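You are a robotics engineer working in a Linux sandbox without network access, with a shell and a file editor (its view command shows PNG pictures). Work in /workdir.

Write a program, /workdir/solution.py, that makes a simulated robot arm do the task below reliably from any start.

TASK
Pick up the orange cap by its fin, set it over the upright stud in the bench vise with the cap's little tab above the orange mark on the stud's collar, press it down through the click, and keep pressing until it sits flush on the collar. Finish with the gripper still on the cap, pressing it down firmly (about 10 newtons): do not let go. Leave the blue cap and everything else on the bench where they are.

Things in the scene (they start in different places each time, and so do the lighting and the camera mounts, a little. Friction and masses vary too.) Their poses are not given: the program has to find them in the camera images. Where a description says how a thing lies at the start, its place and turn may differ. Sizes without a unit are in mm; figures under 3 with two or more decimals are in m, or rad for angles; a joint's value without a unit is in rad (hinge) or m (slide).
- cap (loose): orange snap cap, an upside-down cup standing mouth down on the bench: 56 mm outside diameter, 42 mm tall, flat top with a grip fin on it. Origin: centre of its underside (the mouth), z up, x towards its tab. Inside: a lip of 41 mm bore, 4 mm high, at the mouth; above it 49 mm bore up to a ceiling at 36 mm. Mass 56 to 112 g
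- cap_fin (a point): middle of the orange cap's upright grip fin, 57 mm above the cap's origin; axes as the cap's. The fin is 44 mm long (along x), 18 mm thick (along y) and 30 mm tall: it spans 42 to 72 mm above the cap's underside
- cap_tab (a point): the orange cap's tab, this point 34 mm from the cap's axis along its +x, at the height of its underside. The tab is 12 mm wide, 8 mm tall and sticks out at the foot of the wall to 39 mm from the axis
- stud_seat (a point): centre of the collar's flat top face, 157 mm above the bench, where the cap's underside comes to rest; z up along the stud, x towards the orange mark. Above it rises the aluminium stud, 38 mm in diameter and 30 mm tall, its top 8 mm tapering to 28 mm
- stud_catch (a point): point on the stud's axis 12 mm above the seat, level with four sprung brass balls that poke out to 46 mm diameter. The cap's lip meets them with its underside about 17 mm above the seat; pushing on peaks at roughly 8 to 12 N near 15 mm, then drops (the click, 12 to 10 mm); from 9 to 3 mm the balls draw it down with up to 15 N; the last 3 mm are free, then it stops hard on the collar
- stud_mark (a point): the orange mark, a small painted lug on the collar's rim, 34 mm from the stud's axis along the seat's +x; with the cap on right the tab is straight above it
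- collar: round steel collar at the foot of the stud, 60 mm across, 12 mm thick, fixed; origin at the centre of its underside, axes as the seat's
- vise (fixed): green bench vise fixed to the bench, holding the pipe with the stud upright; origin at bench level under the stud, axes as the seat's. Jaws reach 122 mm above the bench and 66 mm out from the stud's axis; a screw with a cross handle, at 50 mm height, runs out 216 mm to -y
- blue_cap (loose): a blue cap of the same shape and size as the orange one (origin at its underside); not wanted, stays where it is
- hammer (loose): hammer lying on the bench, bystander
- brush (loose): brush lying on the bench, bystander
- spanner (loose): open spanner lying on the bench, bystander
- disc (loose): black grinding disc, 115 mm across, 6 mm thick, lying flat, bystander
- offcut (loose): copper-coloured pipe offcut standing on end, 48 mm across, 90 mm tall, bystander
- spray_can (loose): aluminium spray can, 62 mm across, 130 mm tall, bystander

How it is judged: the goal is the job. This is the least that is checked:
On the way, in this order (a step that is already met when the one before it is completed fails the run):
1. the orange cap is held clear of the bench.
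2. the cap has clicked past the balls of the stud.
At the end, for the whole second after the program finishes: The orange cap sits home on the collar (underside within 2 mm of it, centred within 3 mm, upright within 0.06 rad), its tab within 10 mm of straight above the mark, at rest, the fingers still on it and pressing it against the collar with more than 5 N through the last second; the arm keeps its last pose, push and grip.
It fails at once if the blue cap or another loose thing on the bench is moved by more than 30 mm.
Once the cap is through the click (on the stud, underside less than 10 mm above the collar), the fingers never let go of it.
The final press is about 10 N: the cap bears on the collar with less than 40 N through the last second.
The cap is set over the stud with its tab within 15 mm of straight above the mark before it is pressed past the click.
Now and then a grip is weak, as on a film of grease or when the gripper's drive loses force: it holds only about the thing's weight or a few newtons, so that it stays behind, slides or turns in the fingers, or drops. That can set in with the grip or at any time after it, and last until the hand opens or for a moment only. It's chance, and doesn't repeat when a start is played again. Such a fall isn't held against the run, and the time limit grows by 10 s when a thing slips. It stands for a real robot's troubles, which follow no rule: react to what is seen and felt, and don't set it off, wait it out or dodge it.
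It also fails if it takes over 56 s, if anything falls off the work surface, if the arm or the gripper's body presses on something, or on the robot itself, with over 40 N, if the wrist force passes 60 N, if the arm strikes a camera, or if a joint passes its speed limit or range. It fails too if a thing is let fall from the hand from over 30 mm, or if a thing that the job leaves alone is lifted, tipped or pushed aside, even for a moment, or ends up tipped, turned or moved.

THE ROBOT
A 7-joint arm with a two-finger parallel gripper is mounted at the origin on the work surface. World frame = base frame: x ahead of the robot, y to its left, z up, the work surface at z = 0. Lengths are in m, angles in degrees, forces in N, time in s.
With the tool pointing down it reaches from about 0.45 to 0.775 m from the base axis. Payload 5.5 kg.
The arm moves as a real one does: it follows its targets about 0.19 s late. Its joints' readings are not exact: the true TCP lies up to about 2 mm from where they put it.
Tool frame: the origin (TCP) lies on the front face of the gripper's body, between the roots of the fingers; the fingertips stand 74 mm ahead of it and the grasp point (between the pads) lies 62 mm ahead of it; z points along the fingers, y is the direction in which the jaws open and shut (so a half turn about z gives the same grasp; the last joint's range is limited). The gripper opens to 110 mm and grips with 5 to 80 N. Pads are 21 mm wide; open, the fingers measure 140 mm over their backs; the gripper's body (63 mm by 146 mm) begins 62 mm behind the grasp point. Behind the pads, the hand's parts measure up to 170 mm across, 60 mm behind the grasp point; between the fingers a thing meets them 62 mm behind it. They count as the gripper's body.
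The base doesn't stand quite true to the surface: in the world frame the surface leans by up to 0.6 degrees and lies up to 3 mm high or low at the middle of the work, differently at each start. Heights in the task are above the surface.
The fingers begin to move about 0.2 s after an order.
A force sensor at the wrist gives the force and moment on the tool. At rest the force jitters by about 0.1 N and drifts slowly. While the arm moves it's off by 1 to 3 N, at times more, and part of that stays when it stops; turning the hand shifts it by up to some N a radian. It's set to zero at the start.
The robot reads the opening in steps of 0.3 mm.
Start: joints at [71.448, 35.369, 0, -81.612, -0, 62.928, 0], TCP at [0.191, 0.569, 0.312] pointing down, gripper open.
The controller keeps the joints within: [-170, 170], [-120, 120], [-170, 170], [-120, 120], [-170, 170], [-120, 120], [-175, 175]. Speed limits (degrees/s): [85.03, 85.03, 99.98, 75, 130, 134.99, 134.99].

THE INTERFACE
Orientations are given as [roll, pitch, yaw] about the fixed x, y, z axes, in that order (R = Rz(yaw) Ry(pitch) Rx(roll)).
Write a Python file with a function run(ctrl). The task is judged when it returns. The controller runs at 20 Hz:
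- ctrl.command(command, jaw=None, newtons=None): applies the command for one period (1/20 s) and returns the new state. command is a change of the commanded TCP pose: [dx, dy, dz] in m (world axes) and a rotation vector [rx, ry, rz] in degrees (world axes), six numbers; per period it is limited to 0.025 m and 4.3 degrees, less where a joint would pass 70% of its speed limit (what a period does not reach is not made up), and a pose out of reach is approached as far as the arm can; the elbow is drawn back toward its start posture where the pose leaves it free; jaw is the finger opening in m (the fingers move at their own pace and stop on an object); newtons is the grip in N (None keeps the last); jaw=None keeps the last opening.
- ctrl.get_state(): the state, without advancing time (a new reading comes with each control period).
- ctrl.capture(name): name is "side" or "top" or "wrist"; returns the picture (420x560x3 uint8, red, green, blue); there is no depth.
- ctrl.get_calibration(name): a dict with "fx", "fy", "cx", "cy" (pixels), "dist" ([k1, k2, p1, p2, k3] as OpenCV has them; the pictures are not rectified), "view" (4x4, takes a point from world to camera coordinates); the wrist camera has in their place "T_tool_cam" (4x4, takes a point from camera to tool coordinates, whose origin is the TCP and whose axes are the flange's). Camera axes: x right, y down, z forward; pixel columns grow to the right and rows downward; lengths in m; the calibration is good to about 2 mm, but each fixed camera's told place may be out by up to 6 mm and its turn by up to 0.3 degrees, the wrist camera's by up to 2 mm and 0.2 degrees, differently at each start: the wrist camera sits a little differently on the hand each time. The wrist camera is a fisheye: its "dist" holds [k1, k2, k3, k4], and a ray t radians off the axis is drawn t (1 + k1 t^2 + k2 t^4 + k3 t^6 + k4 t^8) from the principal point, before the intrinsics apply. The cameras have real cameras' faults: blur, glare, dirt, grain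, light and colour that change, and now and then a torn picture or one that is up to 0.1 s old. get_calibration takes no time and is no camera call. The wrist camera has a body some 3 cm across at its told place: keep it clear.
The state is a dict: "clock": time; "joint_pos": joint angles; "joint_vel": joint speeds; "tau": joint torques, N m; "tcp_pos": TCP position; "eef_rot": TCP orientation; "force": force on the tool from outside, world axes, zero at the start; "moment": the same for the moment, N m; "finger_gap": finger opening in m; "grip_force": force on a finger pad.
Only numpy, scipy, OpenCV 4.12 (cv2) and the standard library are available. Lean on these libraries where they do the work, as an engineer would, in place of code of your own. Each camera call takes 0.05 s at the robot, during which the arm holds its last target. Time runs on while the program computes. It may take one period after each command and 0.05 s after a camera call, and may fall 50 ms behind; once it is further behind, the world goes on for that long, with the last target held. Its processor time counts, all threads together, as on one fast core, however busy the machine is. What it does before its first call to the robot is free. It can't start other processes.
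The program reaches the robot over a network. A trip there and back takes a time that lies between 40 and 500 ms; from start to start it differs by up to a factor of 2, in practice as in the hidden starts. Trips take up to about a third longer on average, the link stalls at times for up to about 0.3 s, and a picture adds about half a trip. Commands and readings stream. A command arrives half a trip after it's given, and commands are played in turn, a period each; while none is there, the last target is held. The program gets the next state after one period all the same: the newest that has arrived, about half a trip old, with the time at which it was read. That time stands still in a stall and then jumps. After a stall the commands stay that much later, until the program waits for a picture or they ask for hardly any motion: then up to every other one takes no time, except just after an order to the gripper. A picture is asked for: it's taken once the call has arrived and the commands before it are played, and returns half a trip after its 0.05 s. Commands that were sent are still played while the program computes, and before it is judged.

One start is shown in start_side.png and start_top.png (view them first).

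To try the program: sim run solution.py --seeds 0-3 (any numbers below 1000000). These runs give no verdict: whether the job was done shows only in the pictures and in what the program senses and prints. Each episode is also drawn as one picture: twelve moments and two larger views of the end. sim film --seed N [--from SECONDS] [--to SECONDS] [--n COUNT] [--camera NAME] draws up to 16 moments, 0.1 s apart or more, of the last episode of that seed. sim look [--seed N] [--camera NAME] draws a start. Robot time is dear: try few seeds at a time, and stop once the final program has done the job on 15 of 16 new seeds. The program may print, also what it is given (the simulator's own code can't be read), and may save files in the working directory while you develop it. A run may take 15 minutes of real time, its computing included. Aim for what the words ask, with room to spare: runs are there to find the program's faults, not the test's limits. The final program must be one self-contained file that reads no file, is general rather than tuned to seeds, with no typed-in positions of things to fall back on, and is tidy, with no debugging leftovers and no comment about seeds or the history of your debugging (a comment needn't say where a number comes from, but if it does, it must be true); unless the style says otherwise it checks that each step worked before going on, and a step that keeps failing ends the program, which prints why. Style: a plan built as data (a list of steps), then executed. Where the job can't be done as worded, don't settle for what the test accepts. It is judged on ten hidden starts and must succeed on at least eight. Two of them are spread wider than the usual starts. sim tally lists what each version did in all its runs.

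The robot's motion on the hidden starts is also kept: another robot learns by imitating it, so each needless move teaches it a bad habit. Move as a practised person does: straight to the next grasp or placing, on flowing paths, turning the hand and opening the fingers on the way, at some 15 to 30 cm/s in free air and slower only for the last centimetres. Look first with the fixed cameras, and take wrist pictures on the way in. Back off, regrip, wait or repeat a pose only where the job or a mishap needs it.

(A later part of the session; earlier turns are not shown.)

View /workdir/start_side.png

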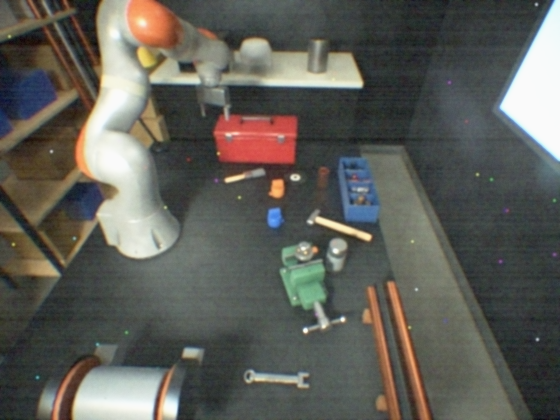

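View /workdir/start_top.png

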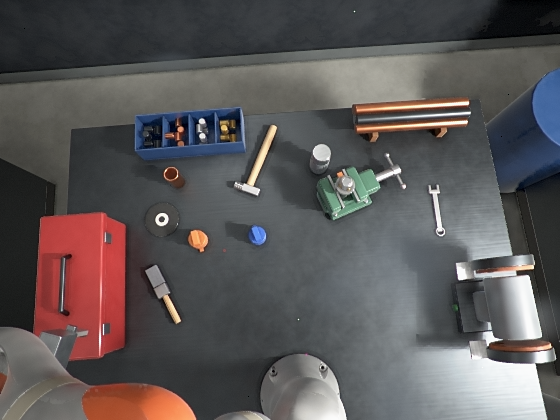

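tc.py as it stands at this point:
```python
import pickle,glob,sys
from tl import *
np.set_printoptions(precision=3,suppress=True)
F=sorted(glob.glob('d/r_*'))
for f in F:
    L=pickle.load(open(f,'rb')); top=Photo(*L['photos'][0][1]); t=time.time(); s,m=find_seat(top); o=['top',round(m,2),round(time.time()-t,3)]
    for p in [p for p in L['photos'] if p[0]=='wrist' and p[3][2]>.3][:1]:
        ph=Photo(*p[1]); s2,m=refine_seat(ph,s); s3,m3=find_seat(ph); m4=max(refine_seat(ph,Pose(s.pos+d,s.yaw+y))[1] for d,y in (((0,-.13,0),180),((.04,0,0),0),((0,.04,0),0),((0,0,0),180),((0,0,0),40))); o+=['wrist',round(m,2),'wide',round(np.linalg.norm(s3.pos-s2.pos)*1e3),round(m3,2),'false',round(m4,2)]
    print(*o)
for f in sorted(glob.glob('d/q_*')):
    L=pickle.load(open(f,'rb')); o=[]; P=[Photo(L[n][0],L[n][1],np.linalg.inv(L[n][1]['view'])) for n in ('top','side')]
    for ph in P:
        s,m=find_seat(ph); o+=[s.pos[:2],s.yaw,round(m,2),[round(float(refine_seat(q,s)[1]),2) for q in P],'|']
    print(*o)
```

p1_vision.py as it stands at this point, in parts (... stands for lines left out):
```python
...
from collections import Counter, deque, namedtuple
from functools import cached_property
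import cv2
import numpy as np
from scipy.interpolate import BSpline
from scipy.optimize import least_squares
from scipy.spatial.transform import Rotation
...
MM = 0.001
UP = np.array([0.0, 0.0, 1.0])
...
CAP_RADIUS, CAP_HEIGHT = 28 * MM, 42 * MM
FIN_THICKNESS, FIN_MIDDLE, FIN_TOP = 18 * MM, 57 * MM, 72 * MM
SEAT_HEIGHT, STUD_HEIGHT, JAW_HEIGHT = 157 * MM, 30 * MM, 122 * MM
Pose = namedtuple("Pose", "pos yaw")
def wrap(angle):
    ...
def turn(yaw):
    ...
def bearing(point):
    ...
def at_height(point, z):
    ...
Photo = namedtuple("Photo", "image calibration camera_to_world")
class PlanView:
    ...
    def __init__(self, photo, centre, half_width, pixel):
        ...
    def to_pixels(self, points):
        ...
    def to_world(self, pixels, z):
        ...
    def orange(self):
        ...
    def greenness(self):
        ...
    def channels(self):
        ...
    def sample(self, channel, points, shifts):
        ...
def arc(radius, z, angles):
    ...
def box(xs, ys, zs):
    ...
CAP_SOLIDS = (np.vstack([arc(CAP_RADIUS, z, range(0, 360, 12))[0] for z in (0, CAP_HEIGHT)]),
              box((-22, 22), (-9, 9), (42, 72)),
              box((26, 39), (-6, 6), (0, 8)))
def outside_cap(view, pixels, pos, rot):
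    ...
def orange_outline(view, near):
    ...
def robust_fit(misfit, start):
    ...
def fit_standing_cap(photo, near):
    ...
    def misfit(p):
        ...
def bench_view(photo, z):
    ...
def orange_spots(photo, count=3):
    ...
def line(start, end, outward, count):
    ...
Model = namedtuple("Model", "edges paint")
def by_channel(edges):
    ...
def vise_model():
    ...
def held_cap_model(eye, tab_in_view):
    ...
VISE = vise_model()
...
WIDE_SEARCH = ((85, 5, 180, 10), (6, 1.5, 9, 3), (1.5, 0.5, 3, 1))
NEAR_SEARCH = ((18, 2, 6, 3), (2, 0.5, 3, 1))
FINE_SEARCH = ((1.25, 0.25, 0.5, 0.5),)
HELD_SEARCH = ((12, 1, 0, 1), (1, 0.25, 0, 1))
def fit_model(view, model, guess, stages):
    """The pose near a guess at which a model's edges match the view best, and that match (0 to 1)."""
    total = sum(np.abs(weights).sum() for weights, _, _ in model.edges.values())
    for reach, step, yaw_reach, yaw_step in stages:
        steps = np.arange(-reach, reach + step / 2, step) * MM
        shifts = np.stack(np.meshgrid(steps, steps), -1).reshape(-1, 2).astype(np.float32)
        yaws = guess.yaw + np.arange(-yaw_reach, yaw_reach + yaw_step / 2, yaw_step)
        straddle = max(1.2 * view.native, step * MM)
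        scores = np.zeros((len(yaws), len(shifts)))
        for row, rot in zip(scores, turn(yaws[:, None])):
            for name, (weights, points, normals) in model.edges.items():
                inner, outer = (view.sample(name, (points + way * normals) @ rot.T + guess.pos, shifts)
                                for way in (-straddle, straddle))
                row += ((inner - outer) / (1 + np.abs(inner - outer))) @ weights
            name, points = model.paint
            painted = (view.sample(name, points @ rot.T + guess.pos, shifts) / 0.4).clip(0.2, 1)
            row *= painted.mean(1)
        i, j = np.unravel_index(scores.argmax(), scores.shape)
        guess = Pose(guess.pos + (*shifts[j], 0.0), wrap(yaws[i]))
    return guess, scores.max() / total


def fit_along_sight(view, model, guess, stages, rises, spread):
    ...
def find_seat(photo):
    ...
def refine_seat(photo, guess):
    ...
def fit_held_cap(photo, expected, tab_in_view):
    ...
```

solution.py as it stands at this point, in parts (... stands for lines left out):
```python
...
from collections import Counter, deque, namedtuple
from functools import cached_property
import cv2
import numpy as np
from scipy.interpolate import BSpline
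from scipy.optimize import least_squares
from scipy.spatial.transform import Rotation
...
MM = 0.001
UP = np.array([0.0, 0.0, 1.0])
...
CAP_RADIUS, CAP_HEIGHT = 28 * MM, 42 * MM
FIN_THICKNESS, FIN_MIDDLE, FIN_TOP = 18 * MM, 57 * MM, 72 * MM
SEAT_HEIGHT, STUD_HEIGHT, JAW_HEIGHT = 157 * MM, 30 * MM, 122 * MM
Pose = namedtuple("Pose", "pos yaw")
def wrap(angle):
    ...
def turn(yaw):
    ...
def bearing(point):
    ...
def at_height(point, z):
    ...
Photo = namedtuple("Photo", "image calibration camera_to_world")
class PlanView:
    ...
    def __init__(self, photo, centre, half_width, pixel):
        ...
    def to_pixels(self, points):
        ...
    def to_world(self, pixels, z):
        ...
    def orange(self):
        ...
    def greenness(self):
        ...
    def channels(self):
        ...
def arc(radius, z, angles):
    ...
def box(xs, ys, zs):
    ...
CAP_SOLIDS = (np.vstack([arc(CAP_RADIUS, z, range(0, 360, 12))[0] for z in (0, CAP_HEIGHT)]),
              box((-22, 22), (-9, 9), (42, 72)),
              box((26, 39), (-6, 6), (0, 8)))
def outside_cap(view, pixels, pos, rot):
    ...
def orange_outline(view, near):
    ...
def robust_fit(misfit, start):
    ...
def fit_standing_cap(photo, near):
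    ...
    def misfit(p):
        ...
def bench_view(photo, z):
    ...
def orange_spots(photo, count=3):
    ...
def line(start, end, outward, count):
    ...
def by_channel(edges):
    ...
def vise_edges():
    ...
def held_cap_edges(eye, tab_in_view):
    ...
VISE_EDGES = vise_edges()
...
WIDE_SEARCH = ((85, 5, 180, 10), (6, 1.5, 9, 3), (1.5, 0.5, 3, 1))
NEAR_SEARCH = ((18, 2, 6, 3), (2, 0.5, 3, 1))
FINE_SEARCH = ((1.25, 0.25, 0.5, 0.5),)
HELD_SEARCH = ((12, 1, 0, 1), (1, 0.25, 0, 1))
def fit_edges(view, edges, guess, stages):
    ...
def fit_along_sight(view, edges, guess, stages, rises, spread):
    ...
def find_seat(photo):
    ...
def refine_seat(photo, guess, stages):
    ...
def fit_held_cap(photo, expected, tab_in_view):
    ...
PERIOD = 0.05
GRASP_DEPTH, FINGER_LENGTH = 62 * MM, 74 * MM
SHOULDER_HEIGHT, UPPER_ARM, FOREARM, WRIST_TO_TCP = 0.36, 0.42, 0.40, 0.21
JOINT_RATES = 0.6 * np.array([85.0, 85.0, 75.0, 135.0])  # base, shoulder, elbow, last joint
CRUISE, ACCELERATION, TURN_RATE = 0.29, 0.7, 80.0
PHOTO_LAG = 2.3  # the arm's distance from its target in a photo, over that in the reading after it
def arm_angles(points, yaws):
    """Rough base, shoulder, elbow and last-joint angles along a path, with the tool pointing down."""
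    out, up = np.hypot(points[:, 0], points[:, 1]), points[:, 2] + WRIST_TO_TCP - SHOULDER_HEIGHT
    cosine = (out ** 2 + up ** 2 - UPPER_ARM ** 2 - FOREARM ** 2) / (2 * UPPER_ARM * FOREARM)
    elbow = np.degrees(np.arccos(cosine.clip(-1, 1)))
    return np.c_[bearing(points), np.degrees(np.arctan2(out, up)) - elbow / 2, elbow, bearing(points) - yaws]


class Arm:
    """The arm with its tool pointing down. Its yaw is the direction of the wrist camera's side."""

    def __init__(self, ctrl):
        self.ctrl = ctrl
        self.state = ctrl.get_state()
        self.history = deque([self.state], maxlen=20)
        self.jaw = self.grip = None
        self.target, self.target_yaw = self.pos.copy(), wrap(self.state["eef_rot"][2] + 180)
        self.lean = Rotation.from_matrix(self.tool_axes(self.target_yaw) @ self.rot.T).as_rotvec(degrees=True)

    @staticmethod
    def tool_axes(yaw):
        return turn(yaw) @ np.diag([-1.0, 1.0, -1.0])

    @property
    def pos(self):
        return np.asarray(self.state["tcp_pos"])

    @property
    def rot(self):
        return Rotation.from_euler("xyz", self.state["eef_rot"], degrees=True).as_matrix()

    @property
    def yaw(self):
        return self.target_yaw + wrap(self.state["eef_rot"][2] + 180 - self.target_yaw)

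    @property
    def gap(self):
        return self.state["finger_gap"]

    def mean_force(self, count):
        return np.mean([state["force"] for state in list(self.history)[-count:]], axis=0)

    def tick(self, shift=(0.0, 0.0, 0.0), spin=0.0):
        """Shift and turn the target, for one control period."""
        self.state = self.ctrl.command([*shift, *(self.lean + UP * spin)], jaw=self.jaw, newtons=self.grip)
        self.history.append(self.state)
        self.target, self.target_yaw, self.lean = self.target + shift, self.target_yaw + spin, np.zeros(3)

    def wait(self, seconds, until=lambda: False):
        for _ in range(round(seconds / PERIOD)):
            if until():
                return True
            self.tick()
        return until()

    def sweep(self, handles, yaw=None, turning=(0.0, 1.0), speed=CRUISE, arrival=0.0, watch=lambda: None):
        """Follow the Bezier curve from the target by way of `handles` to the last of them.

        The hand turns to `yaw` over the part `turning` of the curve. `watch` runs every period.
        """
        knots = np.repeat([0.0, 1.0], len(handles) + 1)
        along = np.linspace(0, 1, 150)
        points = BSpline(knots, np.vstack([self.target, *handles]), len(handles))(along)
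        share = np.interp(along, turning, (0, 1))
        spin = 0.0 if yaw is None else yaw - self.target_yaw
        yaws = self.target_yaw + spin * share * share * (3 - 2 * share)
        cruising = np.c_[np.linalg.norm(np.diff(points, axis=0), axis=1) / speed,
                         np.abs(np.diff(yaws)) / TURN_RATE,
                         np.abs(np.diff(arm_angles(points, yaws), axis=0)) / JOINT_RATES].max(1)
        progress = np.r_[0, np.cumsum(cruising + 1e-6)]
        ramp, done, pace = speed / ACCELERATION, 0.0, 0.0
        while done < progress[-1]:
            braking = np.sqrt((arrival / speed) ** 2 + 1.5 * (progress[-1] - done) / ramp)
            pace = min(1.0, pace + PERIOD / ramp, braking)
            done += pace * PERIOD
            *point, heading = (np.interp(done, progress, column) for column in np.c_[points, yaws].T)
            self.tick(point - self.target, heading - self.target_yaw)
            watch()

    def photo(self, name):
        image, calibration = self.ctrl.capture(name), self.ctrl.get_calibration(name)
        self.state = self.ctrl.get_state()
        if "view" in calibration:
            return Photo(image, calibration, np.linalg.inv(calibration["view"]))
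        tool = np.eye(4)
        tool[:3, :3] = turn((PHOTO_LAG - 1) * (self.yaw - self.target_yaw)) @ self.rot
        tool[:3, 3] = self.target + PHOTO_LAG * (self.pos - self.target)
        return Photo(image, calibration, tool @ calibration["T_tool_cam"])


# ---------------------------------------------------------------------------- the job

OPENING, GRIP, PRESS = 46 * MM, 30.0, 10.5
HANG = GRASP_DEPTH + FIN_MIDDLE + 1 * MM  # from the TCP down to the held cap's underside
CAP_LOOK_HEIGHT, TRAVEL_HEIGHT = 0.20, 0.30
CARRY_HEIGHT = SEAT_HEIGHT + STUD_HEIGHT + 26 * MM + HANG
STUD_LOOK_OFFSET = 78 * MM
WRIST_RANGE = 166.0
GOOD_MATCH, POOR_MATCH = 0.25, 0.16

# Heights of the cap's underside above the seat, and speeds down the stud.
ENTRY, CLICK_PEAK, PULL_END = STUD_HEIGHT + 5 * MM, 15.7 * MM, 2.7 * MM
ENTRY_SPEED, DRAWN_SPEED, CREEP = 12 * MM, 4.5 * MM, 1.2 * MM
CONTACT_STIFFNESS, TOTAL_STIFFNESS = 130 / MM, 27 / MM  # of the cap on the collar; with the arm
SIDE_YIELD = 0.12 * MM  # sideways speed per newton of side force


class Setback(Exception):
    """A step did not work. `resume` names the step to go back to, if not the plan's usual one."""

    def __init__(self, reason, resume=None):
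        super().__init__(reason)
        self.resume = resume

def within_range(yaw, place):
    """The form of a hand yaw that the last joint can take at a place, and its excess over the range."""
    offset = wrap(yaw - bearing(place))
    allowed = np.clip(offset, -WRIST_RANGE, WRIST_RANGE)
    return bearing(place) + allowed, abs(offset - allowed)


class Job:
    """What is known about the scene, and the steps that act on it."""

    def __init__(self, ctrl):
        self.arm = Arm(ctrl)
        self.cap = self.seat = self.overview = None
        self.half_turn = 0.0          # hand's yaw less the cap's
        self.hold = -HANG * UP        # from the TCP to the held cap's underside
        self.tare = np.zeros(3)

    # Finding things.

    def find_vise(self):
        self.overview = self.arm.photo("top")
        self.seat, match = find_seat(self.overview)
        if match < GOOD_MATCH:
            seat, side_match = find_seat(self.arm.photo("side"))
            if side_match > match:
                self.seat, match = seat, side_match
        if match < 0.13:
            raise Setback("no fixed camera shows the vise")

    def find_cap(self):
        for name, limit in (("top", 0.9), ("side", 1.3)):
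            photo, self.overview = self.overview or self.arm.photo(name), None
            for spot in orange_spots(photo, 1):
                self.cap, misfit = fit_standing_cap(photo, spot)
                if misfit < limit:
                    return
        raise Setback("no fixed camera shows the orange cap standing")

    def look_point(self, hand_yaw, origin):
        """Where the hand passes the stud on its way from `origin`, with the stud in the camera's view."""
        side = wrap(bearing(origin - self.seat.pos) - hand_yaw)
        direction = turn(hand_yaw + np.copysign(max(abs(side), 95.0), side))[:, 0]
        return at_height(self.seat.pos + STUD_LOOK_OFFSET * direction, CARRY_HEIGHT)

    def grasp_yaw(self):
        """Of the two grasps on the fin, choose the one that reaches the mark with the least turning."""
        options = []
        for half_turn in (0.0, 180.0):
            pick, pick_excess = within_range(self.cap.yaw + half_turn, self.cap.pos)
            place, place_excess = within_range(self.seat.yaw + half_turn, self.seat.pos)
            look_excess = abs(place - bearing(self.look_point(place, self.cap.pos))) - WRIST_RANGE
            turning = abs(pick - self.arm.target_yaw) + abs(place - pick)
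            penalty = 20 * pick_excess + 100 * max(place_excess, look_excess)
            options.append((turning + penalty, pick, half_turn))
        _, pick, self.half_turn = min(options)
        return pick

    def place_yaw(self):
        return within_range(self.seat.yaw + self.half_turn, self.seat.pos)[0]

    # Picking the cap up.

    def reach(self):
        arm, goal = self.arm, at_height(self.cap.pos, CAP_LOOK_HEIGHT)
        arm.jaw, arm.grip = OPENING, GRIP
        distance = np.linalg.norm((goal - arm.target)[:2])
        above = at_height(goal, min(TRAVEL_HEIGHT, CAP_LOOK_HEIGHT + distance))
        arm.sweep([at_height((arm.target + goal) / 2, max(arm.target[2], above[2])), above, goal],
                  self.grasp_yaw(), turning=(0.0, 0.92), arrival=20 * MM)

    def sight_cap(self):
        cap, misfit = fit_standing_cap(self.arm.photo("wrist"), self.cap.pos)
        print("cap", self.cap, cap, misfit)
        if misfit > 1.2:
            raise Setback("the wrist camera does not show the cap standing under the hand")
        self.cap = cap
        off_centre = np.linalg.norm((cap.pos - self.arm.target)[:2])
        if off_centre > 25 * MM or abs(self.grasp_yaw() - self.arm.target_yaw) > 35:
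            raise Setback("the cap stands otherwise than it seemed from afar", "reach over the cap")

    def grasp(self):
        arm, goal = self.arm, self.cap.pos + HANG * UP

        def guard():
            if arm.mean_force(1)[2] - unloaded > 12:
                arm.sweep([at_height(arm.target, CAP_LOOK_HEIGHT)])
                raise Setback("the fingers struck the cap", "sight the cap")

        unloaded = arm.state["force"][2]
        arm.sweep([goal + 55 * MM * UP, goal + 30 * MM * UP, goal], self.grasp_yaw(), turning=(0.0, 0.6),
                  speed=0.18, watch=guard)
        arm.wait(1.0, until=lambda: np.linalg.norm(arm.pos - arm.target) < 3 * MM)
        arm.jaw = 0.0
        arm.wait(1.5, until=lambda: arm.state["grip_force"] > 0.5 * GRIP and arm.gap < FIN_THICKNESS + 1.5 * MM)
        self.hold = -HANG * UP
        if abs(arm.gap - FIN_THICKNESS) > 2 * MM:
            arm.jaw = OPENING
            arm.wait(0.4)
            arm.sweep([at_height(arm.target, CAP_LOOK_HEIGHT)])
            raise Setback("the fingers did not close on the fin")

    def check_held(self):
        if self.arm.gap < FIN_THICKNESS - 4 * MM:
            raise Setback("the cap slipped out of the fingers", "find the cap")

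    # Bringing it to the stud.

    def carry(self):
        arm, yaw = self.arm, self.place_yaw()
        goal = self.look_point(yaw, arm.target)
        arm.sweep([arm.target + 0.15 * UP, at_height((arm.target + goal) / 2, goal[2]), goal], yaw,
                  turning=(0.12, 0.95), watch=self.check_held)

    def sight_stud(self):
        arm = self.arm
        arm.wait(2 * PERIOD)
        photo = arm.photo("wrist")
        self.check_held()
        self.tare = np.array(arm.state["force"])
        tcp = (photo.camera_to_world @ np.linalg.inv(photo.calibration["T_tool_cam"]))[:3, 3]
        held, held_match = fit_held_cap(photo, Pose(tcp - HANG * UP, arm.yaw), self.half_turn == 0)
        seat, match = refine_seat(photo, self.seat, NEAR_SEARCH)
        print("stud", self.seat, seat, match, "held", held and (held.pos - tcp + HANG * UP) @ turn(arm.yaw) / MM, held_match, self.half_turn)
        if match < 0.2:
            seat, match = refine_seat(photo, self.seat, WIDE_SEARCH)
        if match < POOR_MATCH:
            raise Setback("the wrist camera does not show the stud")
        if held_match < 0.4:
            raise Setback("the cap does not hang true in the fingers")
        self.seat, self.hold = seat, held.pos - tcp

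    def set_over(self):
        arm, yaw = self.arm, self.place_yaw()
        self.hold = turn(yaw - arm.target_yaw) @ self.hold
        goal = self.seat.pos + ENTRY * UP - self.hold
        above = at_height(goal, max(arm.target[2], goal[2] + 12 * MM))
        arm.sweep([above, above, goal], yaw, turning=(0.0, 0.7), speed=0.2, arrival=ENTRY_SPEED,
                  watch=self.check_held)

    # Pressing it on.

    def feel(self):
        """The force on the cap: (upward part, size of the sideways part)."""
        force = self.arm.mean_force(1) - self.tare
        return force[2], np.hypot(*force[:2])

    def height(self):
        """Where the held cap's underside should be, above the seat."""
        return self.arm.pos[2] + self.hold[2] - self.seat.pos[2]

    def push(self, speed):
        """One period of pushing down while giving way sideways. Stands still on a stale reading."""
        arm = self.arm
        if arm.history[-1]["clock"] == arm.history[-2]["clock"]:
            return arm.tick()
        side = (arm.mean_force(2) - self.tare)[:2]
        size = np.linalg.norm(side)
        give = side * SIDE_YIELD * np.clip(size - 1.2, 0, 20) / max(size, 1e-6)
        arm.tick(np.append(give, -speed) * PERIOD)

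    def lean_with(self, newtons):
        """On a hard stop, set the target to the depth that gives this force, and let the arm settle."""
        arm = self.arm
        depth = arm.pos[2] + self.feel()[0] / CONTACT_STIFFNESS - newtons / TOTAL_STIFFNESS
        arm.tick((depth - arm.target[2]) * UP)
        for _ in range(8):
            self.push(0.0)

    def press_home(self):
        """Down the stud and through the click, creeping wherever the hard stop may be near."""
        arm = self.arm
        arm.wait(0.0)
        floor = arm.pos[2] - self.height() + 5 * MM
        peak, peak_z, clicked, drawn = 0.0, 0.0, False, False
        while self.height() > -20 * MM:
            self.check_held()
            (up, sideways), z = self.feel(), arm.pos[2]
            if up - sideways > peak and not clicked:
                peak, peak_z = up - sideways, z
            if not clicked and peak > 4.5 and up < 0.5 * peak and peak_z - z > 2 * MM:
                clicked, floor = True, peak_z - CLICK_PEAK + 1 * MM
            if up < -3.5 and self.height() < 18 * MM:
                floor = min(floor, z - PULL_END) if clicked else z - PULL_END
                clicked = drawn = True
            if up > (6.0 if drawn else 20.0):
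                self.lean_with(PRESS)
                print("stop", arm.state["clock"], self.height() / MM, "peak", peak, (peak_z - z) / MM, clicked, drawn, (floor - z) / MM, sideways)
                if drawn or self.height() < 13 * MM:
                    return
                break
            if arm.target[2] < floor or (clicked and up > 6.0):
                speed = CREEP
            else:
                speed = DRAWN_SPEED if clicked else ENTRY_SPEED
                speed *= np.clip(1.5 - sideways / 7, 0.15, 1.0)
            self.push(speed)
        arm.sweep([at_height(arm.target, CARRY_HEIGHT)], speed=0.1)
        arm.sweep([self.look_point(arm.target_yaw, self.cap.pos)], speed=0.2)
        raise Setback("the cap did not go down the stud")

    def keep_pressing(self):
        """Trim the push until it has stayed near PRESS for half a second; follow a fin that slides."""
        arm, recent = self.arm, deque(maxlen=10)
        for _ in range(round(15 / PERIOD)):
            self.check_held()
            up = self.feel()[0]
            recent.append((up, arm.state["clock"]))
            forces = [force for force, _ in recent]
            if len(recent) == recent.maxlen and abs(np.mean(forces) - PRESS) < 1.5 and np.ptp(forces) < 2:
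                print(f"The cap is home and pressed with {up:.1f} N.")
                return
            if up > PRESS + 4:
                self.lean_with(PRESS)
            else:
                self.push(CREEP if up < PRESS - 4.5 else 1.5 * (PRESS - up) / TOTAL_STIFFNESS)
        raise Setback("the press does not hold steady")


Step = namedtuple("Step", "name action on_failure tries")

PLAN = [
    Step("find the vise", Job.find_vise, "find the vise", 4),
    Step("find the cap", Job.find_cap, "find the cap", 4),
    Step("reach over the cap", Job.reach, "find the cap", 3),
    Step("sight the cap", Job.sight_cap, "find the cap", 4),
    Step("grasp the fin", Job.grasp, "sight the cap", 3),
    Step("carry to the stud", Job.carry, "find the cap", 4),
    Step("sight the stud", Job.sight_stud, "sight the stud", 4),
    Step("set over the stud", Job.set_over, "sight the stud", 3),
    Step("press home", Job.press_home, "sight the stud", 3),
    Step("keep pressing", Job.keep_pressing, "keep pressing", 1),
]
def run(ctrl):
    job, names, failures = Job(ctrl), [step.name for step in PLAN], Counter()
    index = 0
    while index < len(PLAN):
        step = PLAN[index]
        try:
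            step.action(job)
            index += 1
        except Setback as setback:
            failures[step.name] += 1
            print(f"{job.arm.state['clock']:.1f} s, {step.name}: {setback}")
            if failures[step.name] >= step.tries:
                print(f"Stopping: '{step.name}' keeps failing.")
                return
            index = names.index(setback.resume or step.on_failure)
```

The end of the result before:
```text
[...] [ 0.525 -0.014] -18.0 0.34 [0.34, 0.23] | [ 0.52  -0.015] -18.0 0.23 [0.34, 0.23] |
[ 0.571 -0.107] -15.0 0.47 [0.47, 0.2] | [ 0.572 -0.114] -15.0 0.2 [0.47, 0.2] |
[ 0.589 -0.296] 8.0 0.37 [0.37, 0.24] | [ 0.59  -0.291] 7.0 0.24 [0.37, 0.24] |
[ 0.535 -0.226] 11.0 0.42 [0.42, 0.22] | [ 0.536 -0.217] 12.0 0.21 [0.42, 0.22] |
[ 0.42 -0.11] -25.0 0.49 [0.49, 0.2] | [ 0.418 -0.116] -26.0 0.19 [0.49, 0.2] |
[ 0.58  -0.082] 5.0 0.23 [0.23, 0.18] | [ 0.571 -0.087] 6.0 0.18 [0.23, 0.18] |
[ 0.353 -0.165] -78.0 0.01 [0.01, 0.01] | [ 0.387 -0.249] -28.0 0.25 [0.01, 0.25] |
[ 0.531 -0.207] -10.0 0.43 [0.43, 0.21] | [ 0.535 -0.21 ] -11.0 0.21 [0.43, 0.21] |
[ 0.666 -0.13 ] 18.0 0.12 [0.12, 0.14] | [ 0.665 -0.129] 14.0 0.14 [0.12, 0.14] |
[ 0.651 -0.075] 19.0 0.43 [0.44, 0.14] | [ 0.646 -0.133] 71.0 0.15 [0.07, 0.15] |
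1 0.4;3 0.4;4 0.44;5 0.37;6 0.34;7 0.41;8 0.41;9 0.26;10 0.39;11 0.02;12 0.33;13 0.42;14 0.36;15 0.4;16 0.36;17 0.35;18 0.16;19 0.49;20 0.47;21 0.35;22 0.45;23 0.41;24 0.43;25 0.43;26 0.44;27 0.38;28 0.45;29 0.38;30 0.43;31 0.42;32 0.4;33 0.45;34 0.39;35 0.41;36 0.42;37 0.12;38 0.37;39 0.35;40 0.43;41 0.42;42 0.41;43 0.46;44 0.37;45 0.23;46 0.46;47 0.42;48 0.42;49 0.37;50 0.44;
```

```bash
cd /workdir; python3 - <<'E'
s=open('p1_vision.py').read()
s=s.replace('''.clip(0.2, 1)
            row *= painted.mean(1)''','''.clip(0.15, 1)
            row *= np.minimum(painted.mean(1) / 0.7, 1)''')
open('p1_vision.py','w').write(s)
s=open('p2_robot.py').read()
s=s.replace('''    def sweep(''','''    def settle(self, tolerance, unless=lambda: False):
        """Wait for the arm to come this near its target. If it cannot, its pose becomes the target."""
        def there():
            return np.linalg.norm(self.pos - self.target) < tolerance and abs(self.yaw - self.target_yaw) < 2

        if self.wait(1.2, until=lambda: there() or unless()):
            return True
        self.target, self.target_yaw = self.pos.copy(), self.yaw
        return False

    def sweep(''')
s=s.replace("arrival=0.0, watch=lambda: None)","arrival=0.0, unless=lambda: False)").replace("`watch` runs every period.","`unless` is asked every\n        period and can cut the move short.").replace("        while done < progress[-1]:","        while done < progress[-1] and not unless():").replace("            watch()\n","")
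open('p2_robot.py','w').write(s)
E
cat > p3_job.py <<'E'


# ---------------------------------------------------------------------------- the job

OPENING, GRIP, PRESS = 46 * MM, 25.0, 10.5
HANG = GRASP_DEPTH + FIN_MIDDLE + 3 * MM  # from the TCP down to the held cap's underside
CAP_LOOK_HEIGHT, TRAVEL_HEIGHT = 0.20, 0.30
CARRY_HEIGHT = SEAT_HEIGHT + STUD_HEIGHT + 26 * MM + HANG
STUD_LOOK_OFFSET = 78 * MM
WRIST_RANGE = 166.0
SURE_MATCH, LEAST_MATCH = 0.3, 0.16
MISFIT_LIMITS = {"top": 1.1, "wrist": 1.2, "side": 1.5}

# Heights of the cap's underside above the seat, and speeds down the stud.
ENTRY, BALLS, CLICK_PEAK, PULL_END = STUD_HEIGHT + 5 * MM, 17 * MM, 15.5 * MM, 2.6 * MM
ENTRY_SPEED, DRAWN_SPEED, CREEP = 12 * MM, 4.5 * MM, 1.2 * MM
CONTACT_STIFFNESS, TOTAL_STIFFNESS = 130 / MM, 27 / MM  # of the cap on the collar; with the arm
SIDE_YIELD = 0.12 * MM  # sideways speed per newton of side force


class Setback(Exception):
    """A step did not work. `resume` names the step to go back to, if not the plan's usual one."""

    def __init__(self, reason, resume=None):
        super().__init__(reason)
        self.resume = resume


def apart(a, b):
    return np.linalg.norm((a - b)[:2])


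def within_range(yaw, place):
    """The form of a hand yaw that the last joint can take at a place, and its excess over the range."""
    offset = wrap(yaw - bearing(place))
    allowed = np.clip(offset, -WRIST_RANGE, WRIST_RANGE)
    return bearing(place) + allowed, abs(offset - allowed)


class Job:
    """What is known about the scene, and the steps that act on it."""

    def __init__(self, ctrl):
        self.arm = Arm(ctrl)
        self.cap = self.seat = self.overview = None
        self.seat_is_sure = False
        self.false_caps = []
        self.half_turn = 0.0     # the hand's yaw less the cap's
        self.hold = -HANG * UP   # from the TCP to the held cap's underside
        self.tare = np.zeros(3)

    # Finding things.

    def find_vise(self):
        self.overview = self.arm.photo("top")
        self.seat, match = find_seat(self.overview)
        self.seat_is_sure = match > SURE_MATCH
        if not self.seat_is_sure:
            side = self.arm.photo("side")
            match, self.seat = max(
                ((refine_seat(self.overview, seat)[1] + refine_seat(side, seat)[1], seat)
                 for seat in (self.seat, find_seat(side)[0])), key=lambda option: option[0])
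            if match < LEAST_MATCH:
                raise Setback("no fixed camera shows the vise")

    def cap_sightings(self, name, photo):
        """Standing caps that a photo may show, as (doubt, pose); a doubt over 1 is no sighting."""
        for spot in orange_spots(photo):
            if apart(spot, self.seat.pos) > 85 * MM and all(apart(spot, p) > 40 * MM for p in self.false_caps):
                cap, misfit = fit_standing_cap(photo, spot)
                if misfit < MISFIT_LIMITS[name]:
                    yield misfit / MISFIT_LIMITS[name], cap

    def find_cap(self):
        """Take the first clear sighting, else the best of all cameras."""
        overview, self.overview, sightings = self.overview, None, []
        if overview is None:
            self.arm.jaw = OPENING
            self.arm.wait(0.4)
        for name in ("top", "side") if overview else ("wrist", "top", "side"):
            photo = overview if overview and name == "top" else self.arm.photo(name)
            for doubt, self.cap in self.cap_sightings(name, photo):
                if doubt < 0.55:
                    return
                sightings.append((doubt, self.cap))
        if not sightings:
            raise Setback("no camera shows the orange cap standing free on the bench")
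        self.cap = min(sightings, key=lambda sighting: sighting[0])[1]

    def look_point(self, hand_yaw, origin):
        """Where the hand passes the stud on its way from `origin`, with the stud in the camera's view."""
        side = wrap(bearing(origin - self.seat.pos) - hand_yaw)
        direction = turn(hand_yaw + np.copysign(max(abs(side), 95.0), side))[:, 0]
        return at_height(self.seat.pos + STUD_LOOK_OFFSET * direction, CARRY_HEIGHT)

    def grasp_yaw(self):
        """Of the two grasps on the fin, choose the one that reaches the mark with the least turning."""
        options = []
        for half_turn in (0.0, 180.0):
            pick, pick_excess = within_range(self.cap.yaw + half_turn, self.cap.pos)
            place, place_excess = within_range(self.seat.yaw + half_turn, self.seat.pos)
            look_excess = abs(place - bearing(self.look_point(place, self.cap.pos))) - WRIST_RANGE
            doubt = 0.0 if self.seat_is_sure else abs(place - bearing(self.seat.pos)) - 120
            turning = abs(pick - self.arm.target_yaw) + abs(place - pick)
            options.append((turning + 20 * pick_excess + 100 * max(place_excess, look_excess, doubt),
                            pick, half_turn))
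        _, pick, self.half_turn = min(options)
        return pick

    def place_yaw(self):
        yaw, excess = within_range(self.seat.yaw + self.half_turn, self.seat.pos)
        if excess > 8:
            raise Setback("the wrist cannot turn the tab to the mark", "sight the stud")
        return yaw

    # Picking the cap up.

    def reach(self):
        arm, goal = self.arm, at_height(self.cap.pos, CAP_LOOK_HEIGHT)
        arm.jaw, arm.grip = OPENING, GRIP
        above = at_height(goal, min(TRAVEL_HEIGHT, CAP_LOOK_HEIGHT + apart(goal, arm.target)))
        arm.sweep([at_height((arm.target + goal) / 2, max(arm.target[2], above[2])), above, goal],
                  self.grasp_yaw(), turning=(0.0, 0.92), arrival=20 * MM)

    def sight_cap(self):
        for _ in range(2):
            cap, misfit = fit_standing_cap(self.arm.photo("wrist"), self.cap.pos)
            print("cap", self.cap, cap, misfit)  #DEV
            if misfit < MISFIT_LIMITS["wrist"]:
                break
        else:
            self.false_caps.append(self.cap.pos)
            raise Setback("what is under the hand is not a standing cap")
        self.cap = cap
        if apart(cap.pos, self.arm.target) > 25 * MM or abs(self.grasp_yaw() - self.arm.target_yaw) > 35:
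            raise Setback("the cap stands otherwise than it seemed from afar", "reach over the cap")

    def close_on_fin(self):
        arm = self.arm
        arm.jaw = 0.0
        arm.wait(1.2, until=lambda: arm.state["grip_force"] > 0.5 * GRIP and arm.gap < FIN_THICKNESS + 1 * MM)
        return abs(arm.gap - FIN_THICKNESS) < 2 * MM

    def grasp(self):
        arm, goal = self.arm, self.cap.pos + HANG * UP
        unloaded = arm.state["force"][2]

        def touching():
            return arm.state["force"][2] - unloaded > 9

        arm.sweep([goal + 55 * MM * UP, goal + 30 * MM * UP, goal], self.grasp_yaw(), turning=(0.0, 0.6),
                  speed=0.18, unless=touching)
        arm.settle(3 * MM, unless=touching)
        if touching():
            arm.tick((arm.pos[2] + 2 * MM - arm.target[2]) * UP)
            arm.wait(0.3)
        if np.linalg.norm(arm.target - goal) > 10 * MM or not self.close_on_fin():
            arm.jaw = OPENING
            arm.wait(0.4)
            arm.sweep([at_height(arm.target, CAP_LOOK_HEIGHT)])
            raise Setback("the fingers did not get hold of the fin")

    def check_held(self):
        if self.arm.gap < FIN_THICKNESS - 4 * MM:
            raise Setback("the cap slipped out of the fingers", "find the cap")

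    # Bringing it to the stud.

    def carry(self):
        arm, yaw = self.arm, self.place_yaw()
        goal = self.look_point(yaw, arm.target)
        lifted = arm.target + 0.7 * (goal[2] - arm.target[2]) * UP
        arm.sweep([lifted, at_height((arm.target + goal) / 2, goal[2]), goal], yaw, turning=(0.12, 0.95),
                  unless=self.check_held)
        if not arm.settle(5 * MM, unless=self.check_held):
            raise Setback("the arm fell short of the stud")

    def sight_stud(self):
        """One wrist photo shows both stud and held cap, so the camera's mounting error drops out."""
        arm = self.arm
        photo = arm.photo("wrist")
        self.check_held()
        self.tare = np.array(arm.state["force"])
        seat, match = refine_seat(photo, self.seat)
        if match < LEAST_MATCH or not self.seat_is_sure:
            seat, match = refine_seat(photo, find_seat(photo)[0])
        tcp = (photo.camera_to_world @ np.linalg.inv(photo.calibration["T_tool_cam"]))[:3, 3]
        held, held_match = fit_held_cap(photo, Pose(tcp - HANG * UP, arm.yaw), tab_in_view=not self.half_turn)
        print("stud", self.seat, seat, match, "held", (held.pos - tcp + HANG * UP) @ turn(arm.yaw) / MM, held_match, self.half_turn)  #DEV
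        if match < LEAST_MATCH:
            raise Setback("the wrist camera does not show the stud")
        if held_match < 0.35:
            raise Setback("the wrist camera does not show the cap hanging in the fingers")
        surprise = apart(seat.pos, self.seat.pos) > 30 * MM or abs(wrap(seat.yaw - self.seat.yaw)) > 25
        self.seat, self.seat_is_sure, self.hold = seat, True, held.pos - tcp
        if surprise:
            raise Setback("the stud stands otherwise than it seemed from afar", "carry to the stud")

    def set_over(self):
        arm, yaw = self.arm, self.place_yaw()
        self.hold = turn(yaw - arm.target_yaw) @ self.hold
        goal = self.seat.pos + ENTRY * UP - self.hold
        above = at_height(goal, max(arm.target[2], goal[2] + 12 * MM))
        arm.sweep([at_height((arm.target + above) / 2, above[2]), above, above, goal], yaw, turning=(0.0, 0.7),
                  speed=0.2, arrival=ENTRY_SPEED, unless=self.check_held)

    # Pressing it on.

    def feel(self):
        """The force on the cap: its upward part and the size of its sideways part."""
        force = self.arm.state["force"] - self.tare
        return force[2], np.hypot(*force[:2])

    def height(self):
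        """How far above the seat the cap's underside is, if it has not slid since it was seen."""
        return self.arm.pos[2] + self.hold[2] - self.seat.pos[2]

    def push(self, speed):
        """One period of pushing down while giving way sideways. Stands still on a stale reading."""
        arm = self.arm
        self.check_held()
        if arm.history[-1]["clock"] == arm.history[-2]["clock"]:
            arm.tick()
            return
        side = (arm.mean_force(2) - self.tare)[:2]
        size = np.linalg.norm(side)
        give = side * SIDE_YIELD * np.clip(size - 1.2, 0, 20) / max(size, 1e-6)
        arm.tick(np.append(give, -speed) * PERIOD)

    def lean_with(self, newtons):
        """On a hard stop, set the target to the depth that gives this force, and let the arm settle."""
        arm = self.arm
        depth = arm.pos[2] + self.feel()[0] / CONTACT_STIFFNESS - newtons / TOTAL_STIFFNESS
        arm.tick((depth - arm.target[2]) * UP)
        for _ in range(7):
            self.push(0.0)

    def mend_grip(self):
        """If the cap has slid or swung in the fingers, rest it on the balls and take the fin afresh."""
        arm = self.arm
        if apart(self.hold, np.zeros(3)) < 7 * MM and self.hold[2] > -HANG - 9 * MM:
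            return
        print("The cap has shifted in the fingers; taking a new grip on the stud.")
        while self.height() > BALLS + 7 * MM and self.feel()[0] < 5:
            self.push(0.6 * ENTRY_SPEED)
        arm.tick(arm.pos - arm.target)
        arm.jaw = OPENING
        arm.wait(1.0, until=lambda: arm.gap > OPENING - 8 * MM)
        arm.sweep([self.seat.pos + (BALLS + HANG + 2 * MM) * UP], speed=0.05)
        arm.settle(1.5 * MM)
        self.hold = -(HANG + 2 * MM) * UP
        if not self.close_on_fin():
            raise Setback("the cap is not on the stud", "find the cap")

    def press_home(self):
        """Down the stud and through the click, creeping wherever the hard stop may be near.

        The click's peak and the balls' pull each tell how far the cap can still go (`floor`).
        A stop counts as the collar if the pull was felt before it. With a slipping grip the
        pull is not felt, and a stop must then withstand more than the balls can.
        """
        arm = self.arm
        floor = arm.pos[2] - self.height() + 5 * MM
        peak, peak_z, clicked, drawn, testing = 0.0, 0.0, False, False, False
        while self.height() > (-16 * MM if clicked else -2 * MM):
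            (up, sideways), z = self.feel(), arm.pos[2]
            if not clicked and up - sideways > peak:
                peak, peak_z = up - sideways, z
            if not clicked and peak > 4.5 and up < 0.5 * peak and peak_z - z > 2 * MM:
                clicked, floor = True, peak_z - CLICK_PEAK + 1 * MM
            if up < -3.5 and self.height() < BALLS:
                floor = min(floor, z - PULL_END) if clicked else z - PULL_END
                clicked, drawn, testing = True, True, False
            if up > (6.0 if clicked and not testing else 21.0):
                self.lean_with(PRESS)
                print("stop", arm.state["clock"], self.height() / MM, "peak", peak, (peak_z - z) / MM, clicked, drawn, (floor - z) / MM, sideways, up)  #DEV
                if clicked and not (drawn or testing):
                    testing = True
                elif drawn or self.height() < BALLS - 3 * MM:
                    return
                else:
                    break
            if testing or arm.target[2] < floor:
                self.push(CREEP)
            else:
                speed = DRAWN_SPEED if clicked else ENTRY_SPEED
                self.push(speed * np.clip(1.5 - sideways / 7, 0.15, 1.0))
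        arm.sweep([at_height(arm.target, CARRY_HEIGHT)], speed=0.1, unless=self.check_held)
        raise Setback("the cap did not go down the stud")

    def keep_pressing(self):
        """Trim the push until it holds steady near PRESS; follow the fin down if it slides."""
        recent, short_for = deque(maxlen=8), 0.0
        for _ in range(round(20 / PERIOD)):
            up = self.feel()[0]
            recent.append(up)
            if len(recent) == recent.maxlen and -1.0 < np.mean(recent) - PRESS < 2.0 and np.ptp(recent) < 1.5:
                print(f"The cap is home, pressed with {up:.1f} N.")
                return
            short_for = short_for + PERIOD if up < PRESS - 1.0 else 0.0
            if up > PRESS + 8:
                self.lean_with(PRESS)
            else:
                self.push(min(CREEP, (1.5 + 2 * short_for ** 2) * (PRESS - up) / TOTAL_STIFFNESS))
        raise Setback("the press does not hold steady")


Step = namedtuple("Step", "name action on_failure tries")

PLAN = [
    Step("find the vise", Job.find_vise, "find the vise", 4),
    Step("find the cap", Job.find_cap, "find the cap", 3),
    Step("reach over the cap", Job.reach, "find the cap", 3),
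    Step("sight the cap", Job.sight_cap, "find the cap", 4),
    Step("grasp the fin", Job.grasp, "sight the cap", 3),
    Step("carry to the stud", Job.carry, "carry to the stud", 4),
    Step("sight the stud", Job.sight_stud, "sight the stud", 5),
    Step("set over the stud", Job.set_over, "carry to the stud", 3),
    Step("mend the grip", Job.mend_grip, "find the cap", 2),
    Step("press home", Job.press_home, "carry to the stud", 3),
    Step("keep pressing", Job.keep_pressing, "keep pressing", 1),
]


def run(ctrl):
    job, names, failures = Job(ctrl), [step.name for step in PLAN], Counter()
    index = 0
    while index < len(PLAN):
        step = PLAN[index]
        try:
            step.action(job)
            index += 1
        except Setback as setback:
            failures[step.name] += 1
            print(f"{job.arm.state['clock']:.1f} s, {step.name}: {setback}")
            if failures[step.name] >= step.tries:
                print(f"Stopping: '{step.name}' keeps failing.")
                return
            index = names.index(setback.resume or step.on_failure)
E
cat > go.sh <<'E'
cat p1_vision.py p2_robot.py p3_job.py | grep -v '#DEV' > solution.py; cat p1_vision.py p2_robot.py p3_job.py $2 rec.py > dev.py; sim run dev.py --seeds $1 | sed 's/np.float64//g; s/Pose(pos=array//g; s/\(\.[0-9][0-9][0-9][0-9]\)[0-9]*/\1/g' | grep -v 'drawn, pic\|printed:'
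E
python3 tc.py | cut -c1-100 | head -14; for s in 9 37 18 15; do bash go.sh $s; done
```

```text
top 0.37 0.07 wrist 0.36 wide 0 0.36 false 0.28
top 0.34 0.067 wrist 0.34 wide 3 0.33 false 0.25
top 0.39 0.069 wrist 0.41 wide 2 0.41 false 0.3
top 0.44 0.067 wrist 0.22 wide 3 0.2 false 0.14
top 0.4 0.062 wrist 0.38 wide 0 0.37 false 0.29
top 0.41 0.063 wrist 0.3 wide 0 0.3 false 0.21
top 0.4 0.063 wrist 0.43 wide 2 0.42 false 0.29
top 0.43 0.063 wrist 0.37 wide 2 0.36 false 0.26
top 0.41 0.063 wrist 0.39 wide 2 0.38 false 0.27
top 0.23 0.064 wrist 0.37 wide 2 0.37 false 0.24
top 0.34 0.063 wrist 0.42 wide 4 0.4 false 0.3
top 0.01 0.064 wrist 0.05 wide 85 0.38 false 0.05
top 0.43 0.064 wrist 0.22 wide 1 0.22 false 0.12
top 0.44 0.065 wrist 0.33 wide 3 0.32 false 0.21
seed 9: ran (22.81 s, 0.41 s of it while the program computed)
  peaks (forces smoothed over 0.04 s; joint_speed as a share of its limit): {'wrist_N': 14.65, 'joint_speed': 0.52}
    cap ([0.4957, 0.0973, 0.        ]), yaw=(-10.5912)) ([0.5018, 0.0918, 0.        ]), yaw=(138.1387)) 0.5560
    3.5 s, sight the cap: the cap stands otherwise than it seemed from afar
    cap ([0.5018, 0.0918, 0.        ]), yaw=(138.1387)) ([0.5028, 0.0945, 0.        ]), yaw=(139.2289)) 0.4886
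    stud ([ 0.58  , -0.0825,  0.157 ]), yaw=(5.0)) ([ 0.5741, -0.0888,  0.1574]), yaw=(5.0)) 0.3880 held [ 1.0251  -0.3352  0.1601] 0.7603 0.0
    stop 13.6 11.3735 peak 14.9243 3.2419 True False -11.2580 1.4539 6.7293
    stop 20.75 0.1722 peak 14.9243 15.3044 True True 0.7350 0.8893 7.2465
    The cap is home, pressed with 9.9 N.
    /workdir/d/r_1799222989210.pkl
1 run
seed 37: ran (14.81 s, 0.34 s of it while the program computed)
  peaks (forces smoothed over 0.04 s; joint_speed as a share of its limit): {'wrist_N': 13.23, 'joint_speed': 0.49}
    cap ([0.3671, 0.2137, 0.        ]), yaw=(72.1680)) ([0.3659, 0.2146, 0.        ]), yaw=(73.0282)) 0.5790
    stud ([ 0.6655, -0.13  ,  0.157 ]), yaw=(14.0)) ([ 0.6660, -0.1331,  0.1593]), yaw=(11.0)) 0.2360 held [2.0216 0.5942 2.8694  ] 0.6490 0.0
    stop 12.25 3.4627 peak 10.9315 14.4981 True True -0.0018 1.6875 6.7383
    The cap is home, pressed with 10.1 N.
    /workdir/d/r_1799223001812.pkl
1 run
seed 18: ran (19.85 s, 0.35 s of it while the program computed)
  peaks (forces smoothed over 0.04 s; joint_speed as a share of its limit): {'wrist_N': 15.01, 'joint_speed': 0.4}
    cap ([ 0.5588, -0.0136,  0.        ]), yaw=(18.9003)) ([ 0.5566  , -0.0185,  0.        ]), yaw=(13.4510)) 0.5254
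    stud ([ 0.4925, -0.128 ,  0.157 ]), yaw=(-17.0)) ([ 0.4903, -0.1358,  0.1589]), yaw=(-17.0)) 0.3903 held [ 2.0003 -1.1917  1.3868] 0.7280 0.0
    stop 10.4833 10.3424 peak 17.3175 3.0938 True False -11.4061 0.3765 8.2571
    stop 18.0917 -1.6935 peak 17.3175 15.9179 True True 0.9717 1.0857 6.2445
    The cap is home, pressed with 11.8 N.
    /workdir/d/r_1799223017174.pkl
1 run
seed 15: ran (20.77 s, 0.11 s of it while the program computed)
  peaks (forces smoothed over 0.04 s; joint_speed as a share of its limit): {'wrist_N': 14.3, 'joint_speed': 0.55}
    cap ([ 0.4889, -0.0328,  0.        ]), yaw=(72.3414)) ([ 0.4875, -0.0374 ,  0.        ]), yaw=(72.6929)) 0.5264
    stud ([ 0.637, -0.111,  0.157]), yaw=(-26.0)) ([ 0.6412, -0.1150,  0.1598]), yaw=(-26.0)) 0.5082 held [1.8237 1.9704 0.2171] 0.7453 0.0
    stop 10.775 9.3528 peak 15.5789 2.6347 True False -11.8652 0.6849 7.2253
    stop 18.325 -3.0302 peak 15.5789 15.6103 True True 0.6414 1.5150 6.6212
    The cap is home, pressed with 10.0 N.
    /workdir/d/r_1799223032717.pkl
1 run
```

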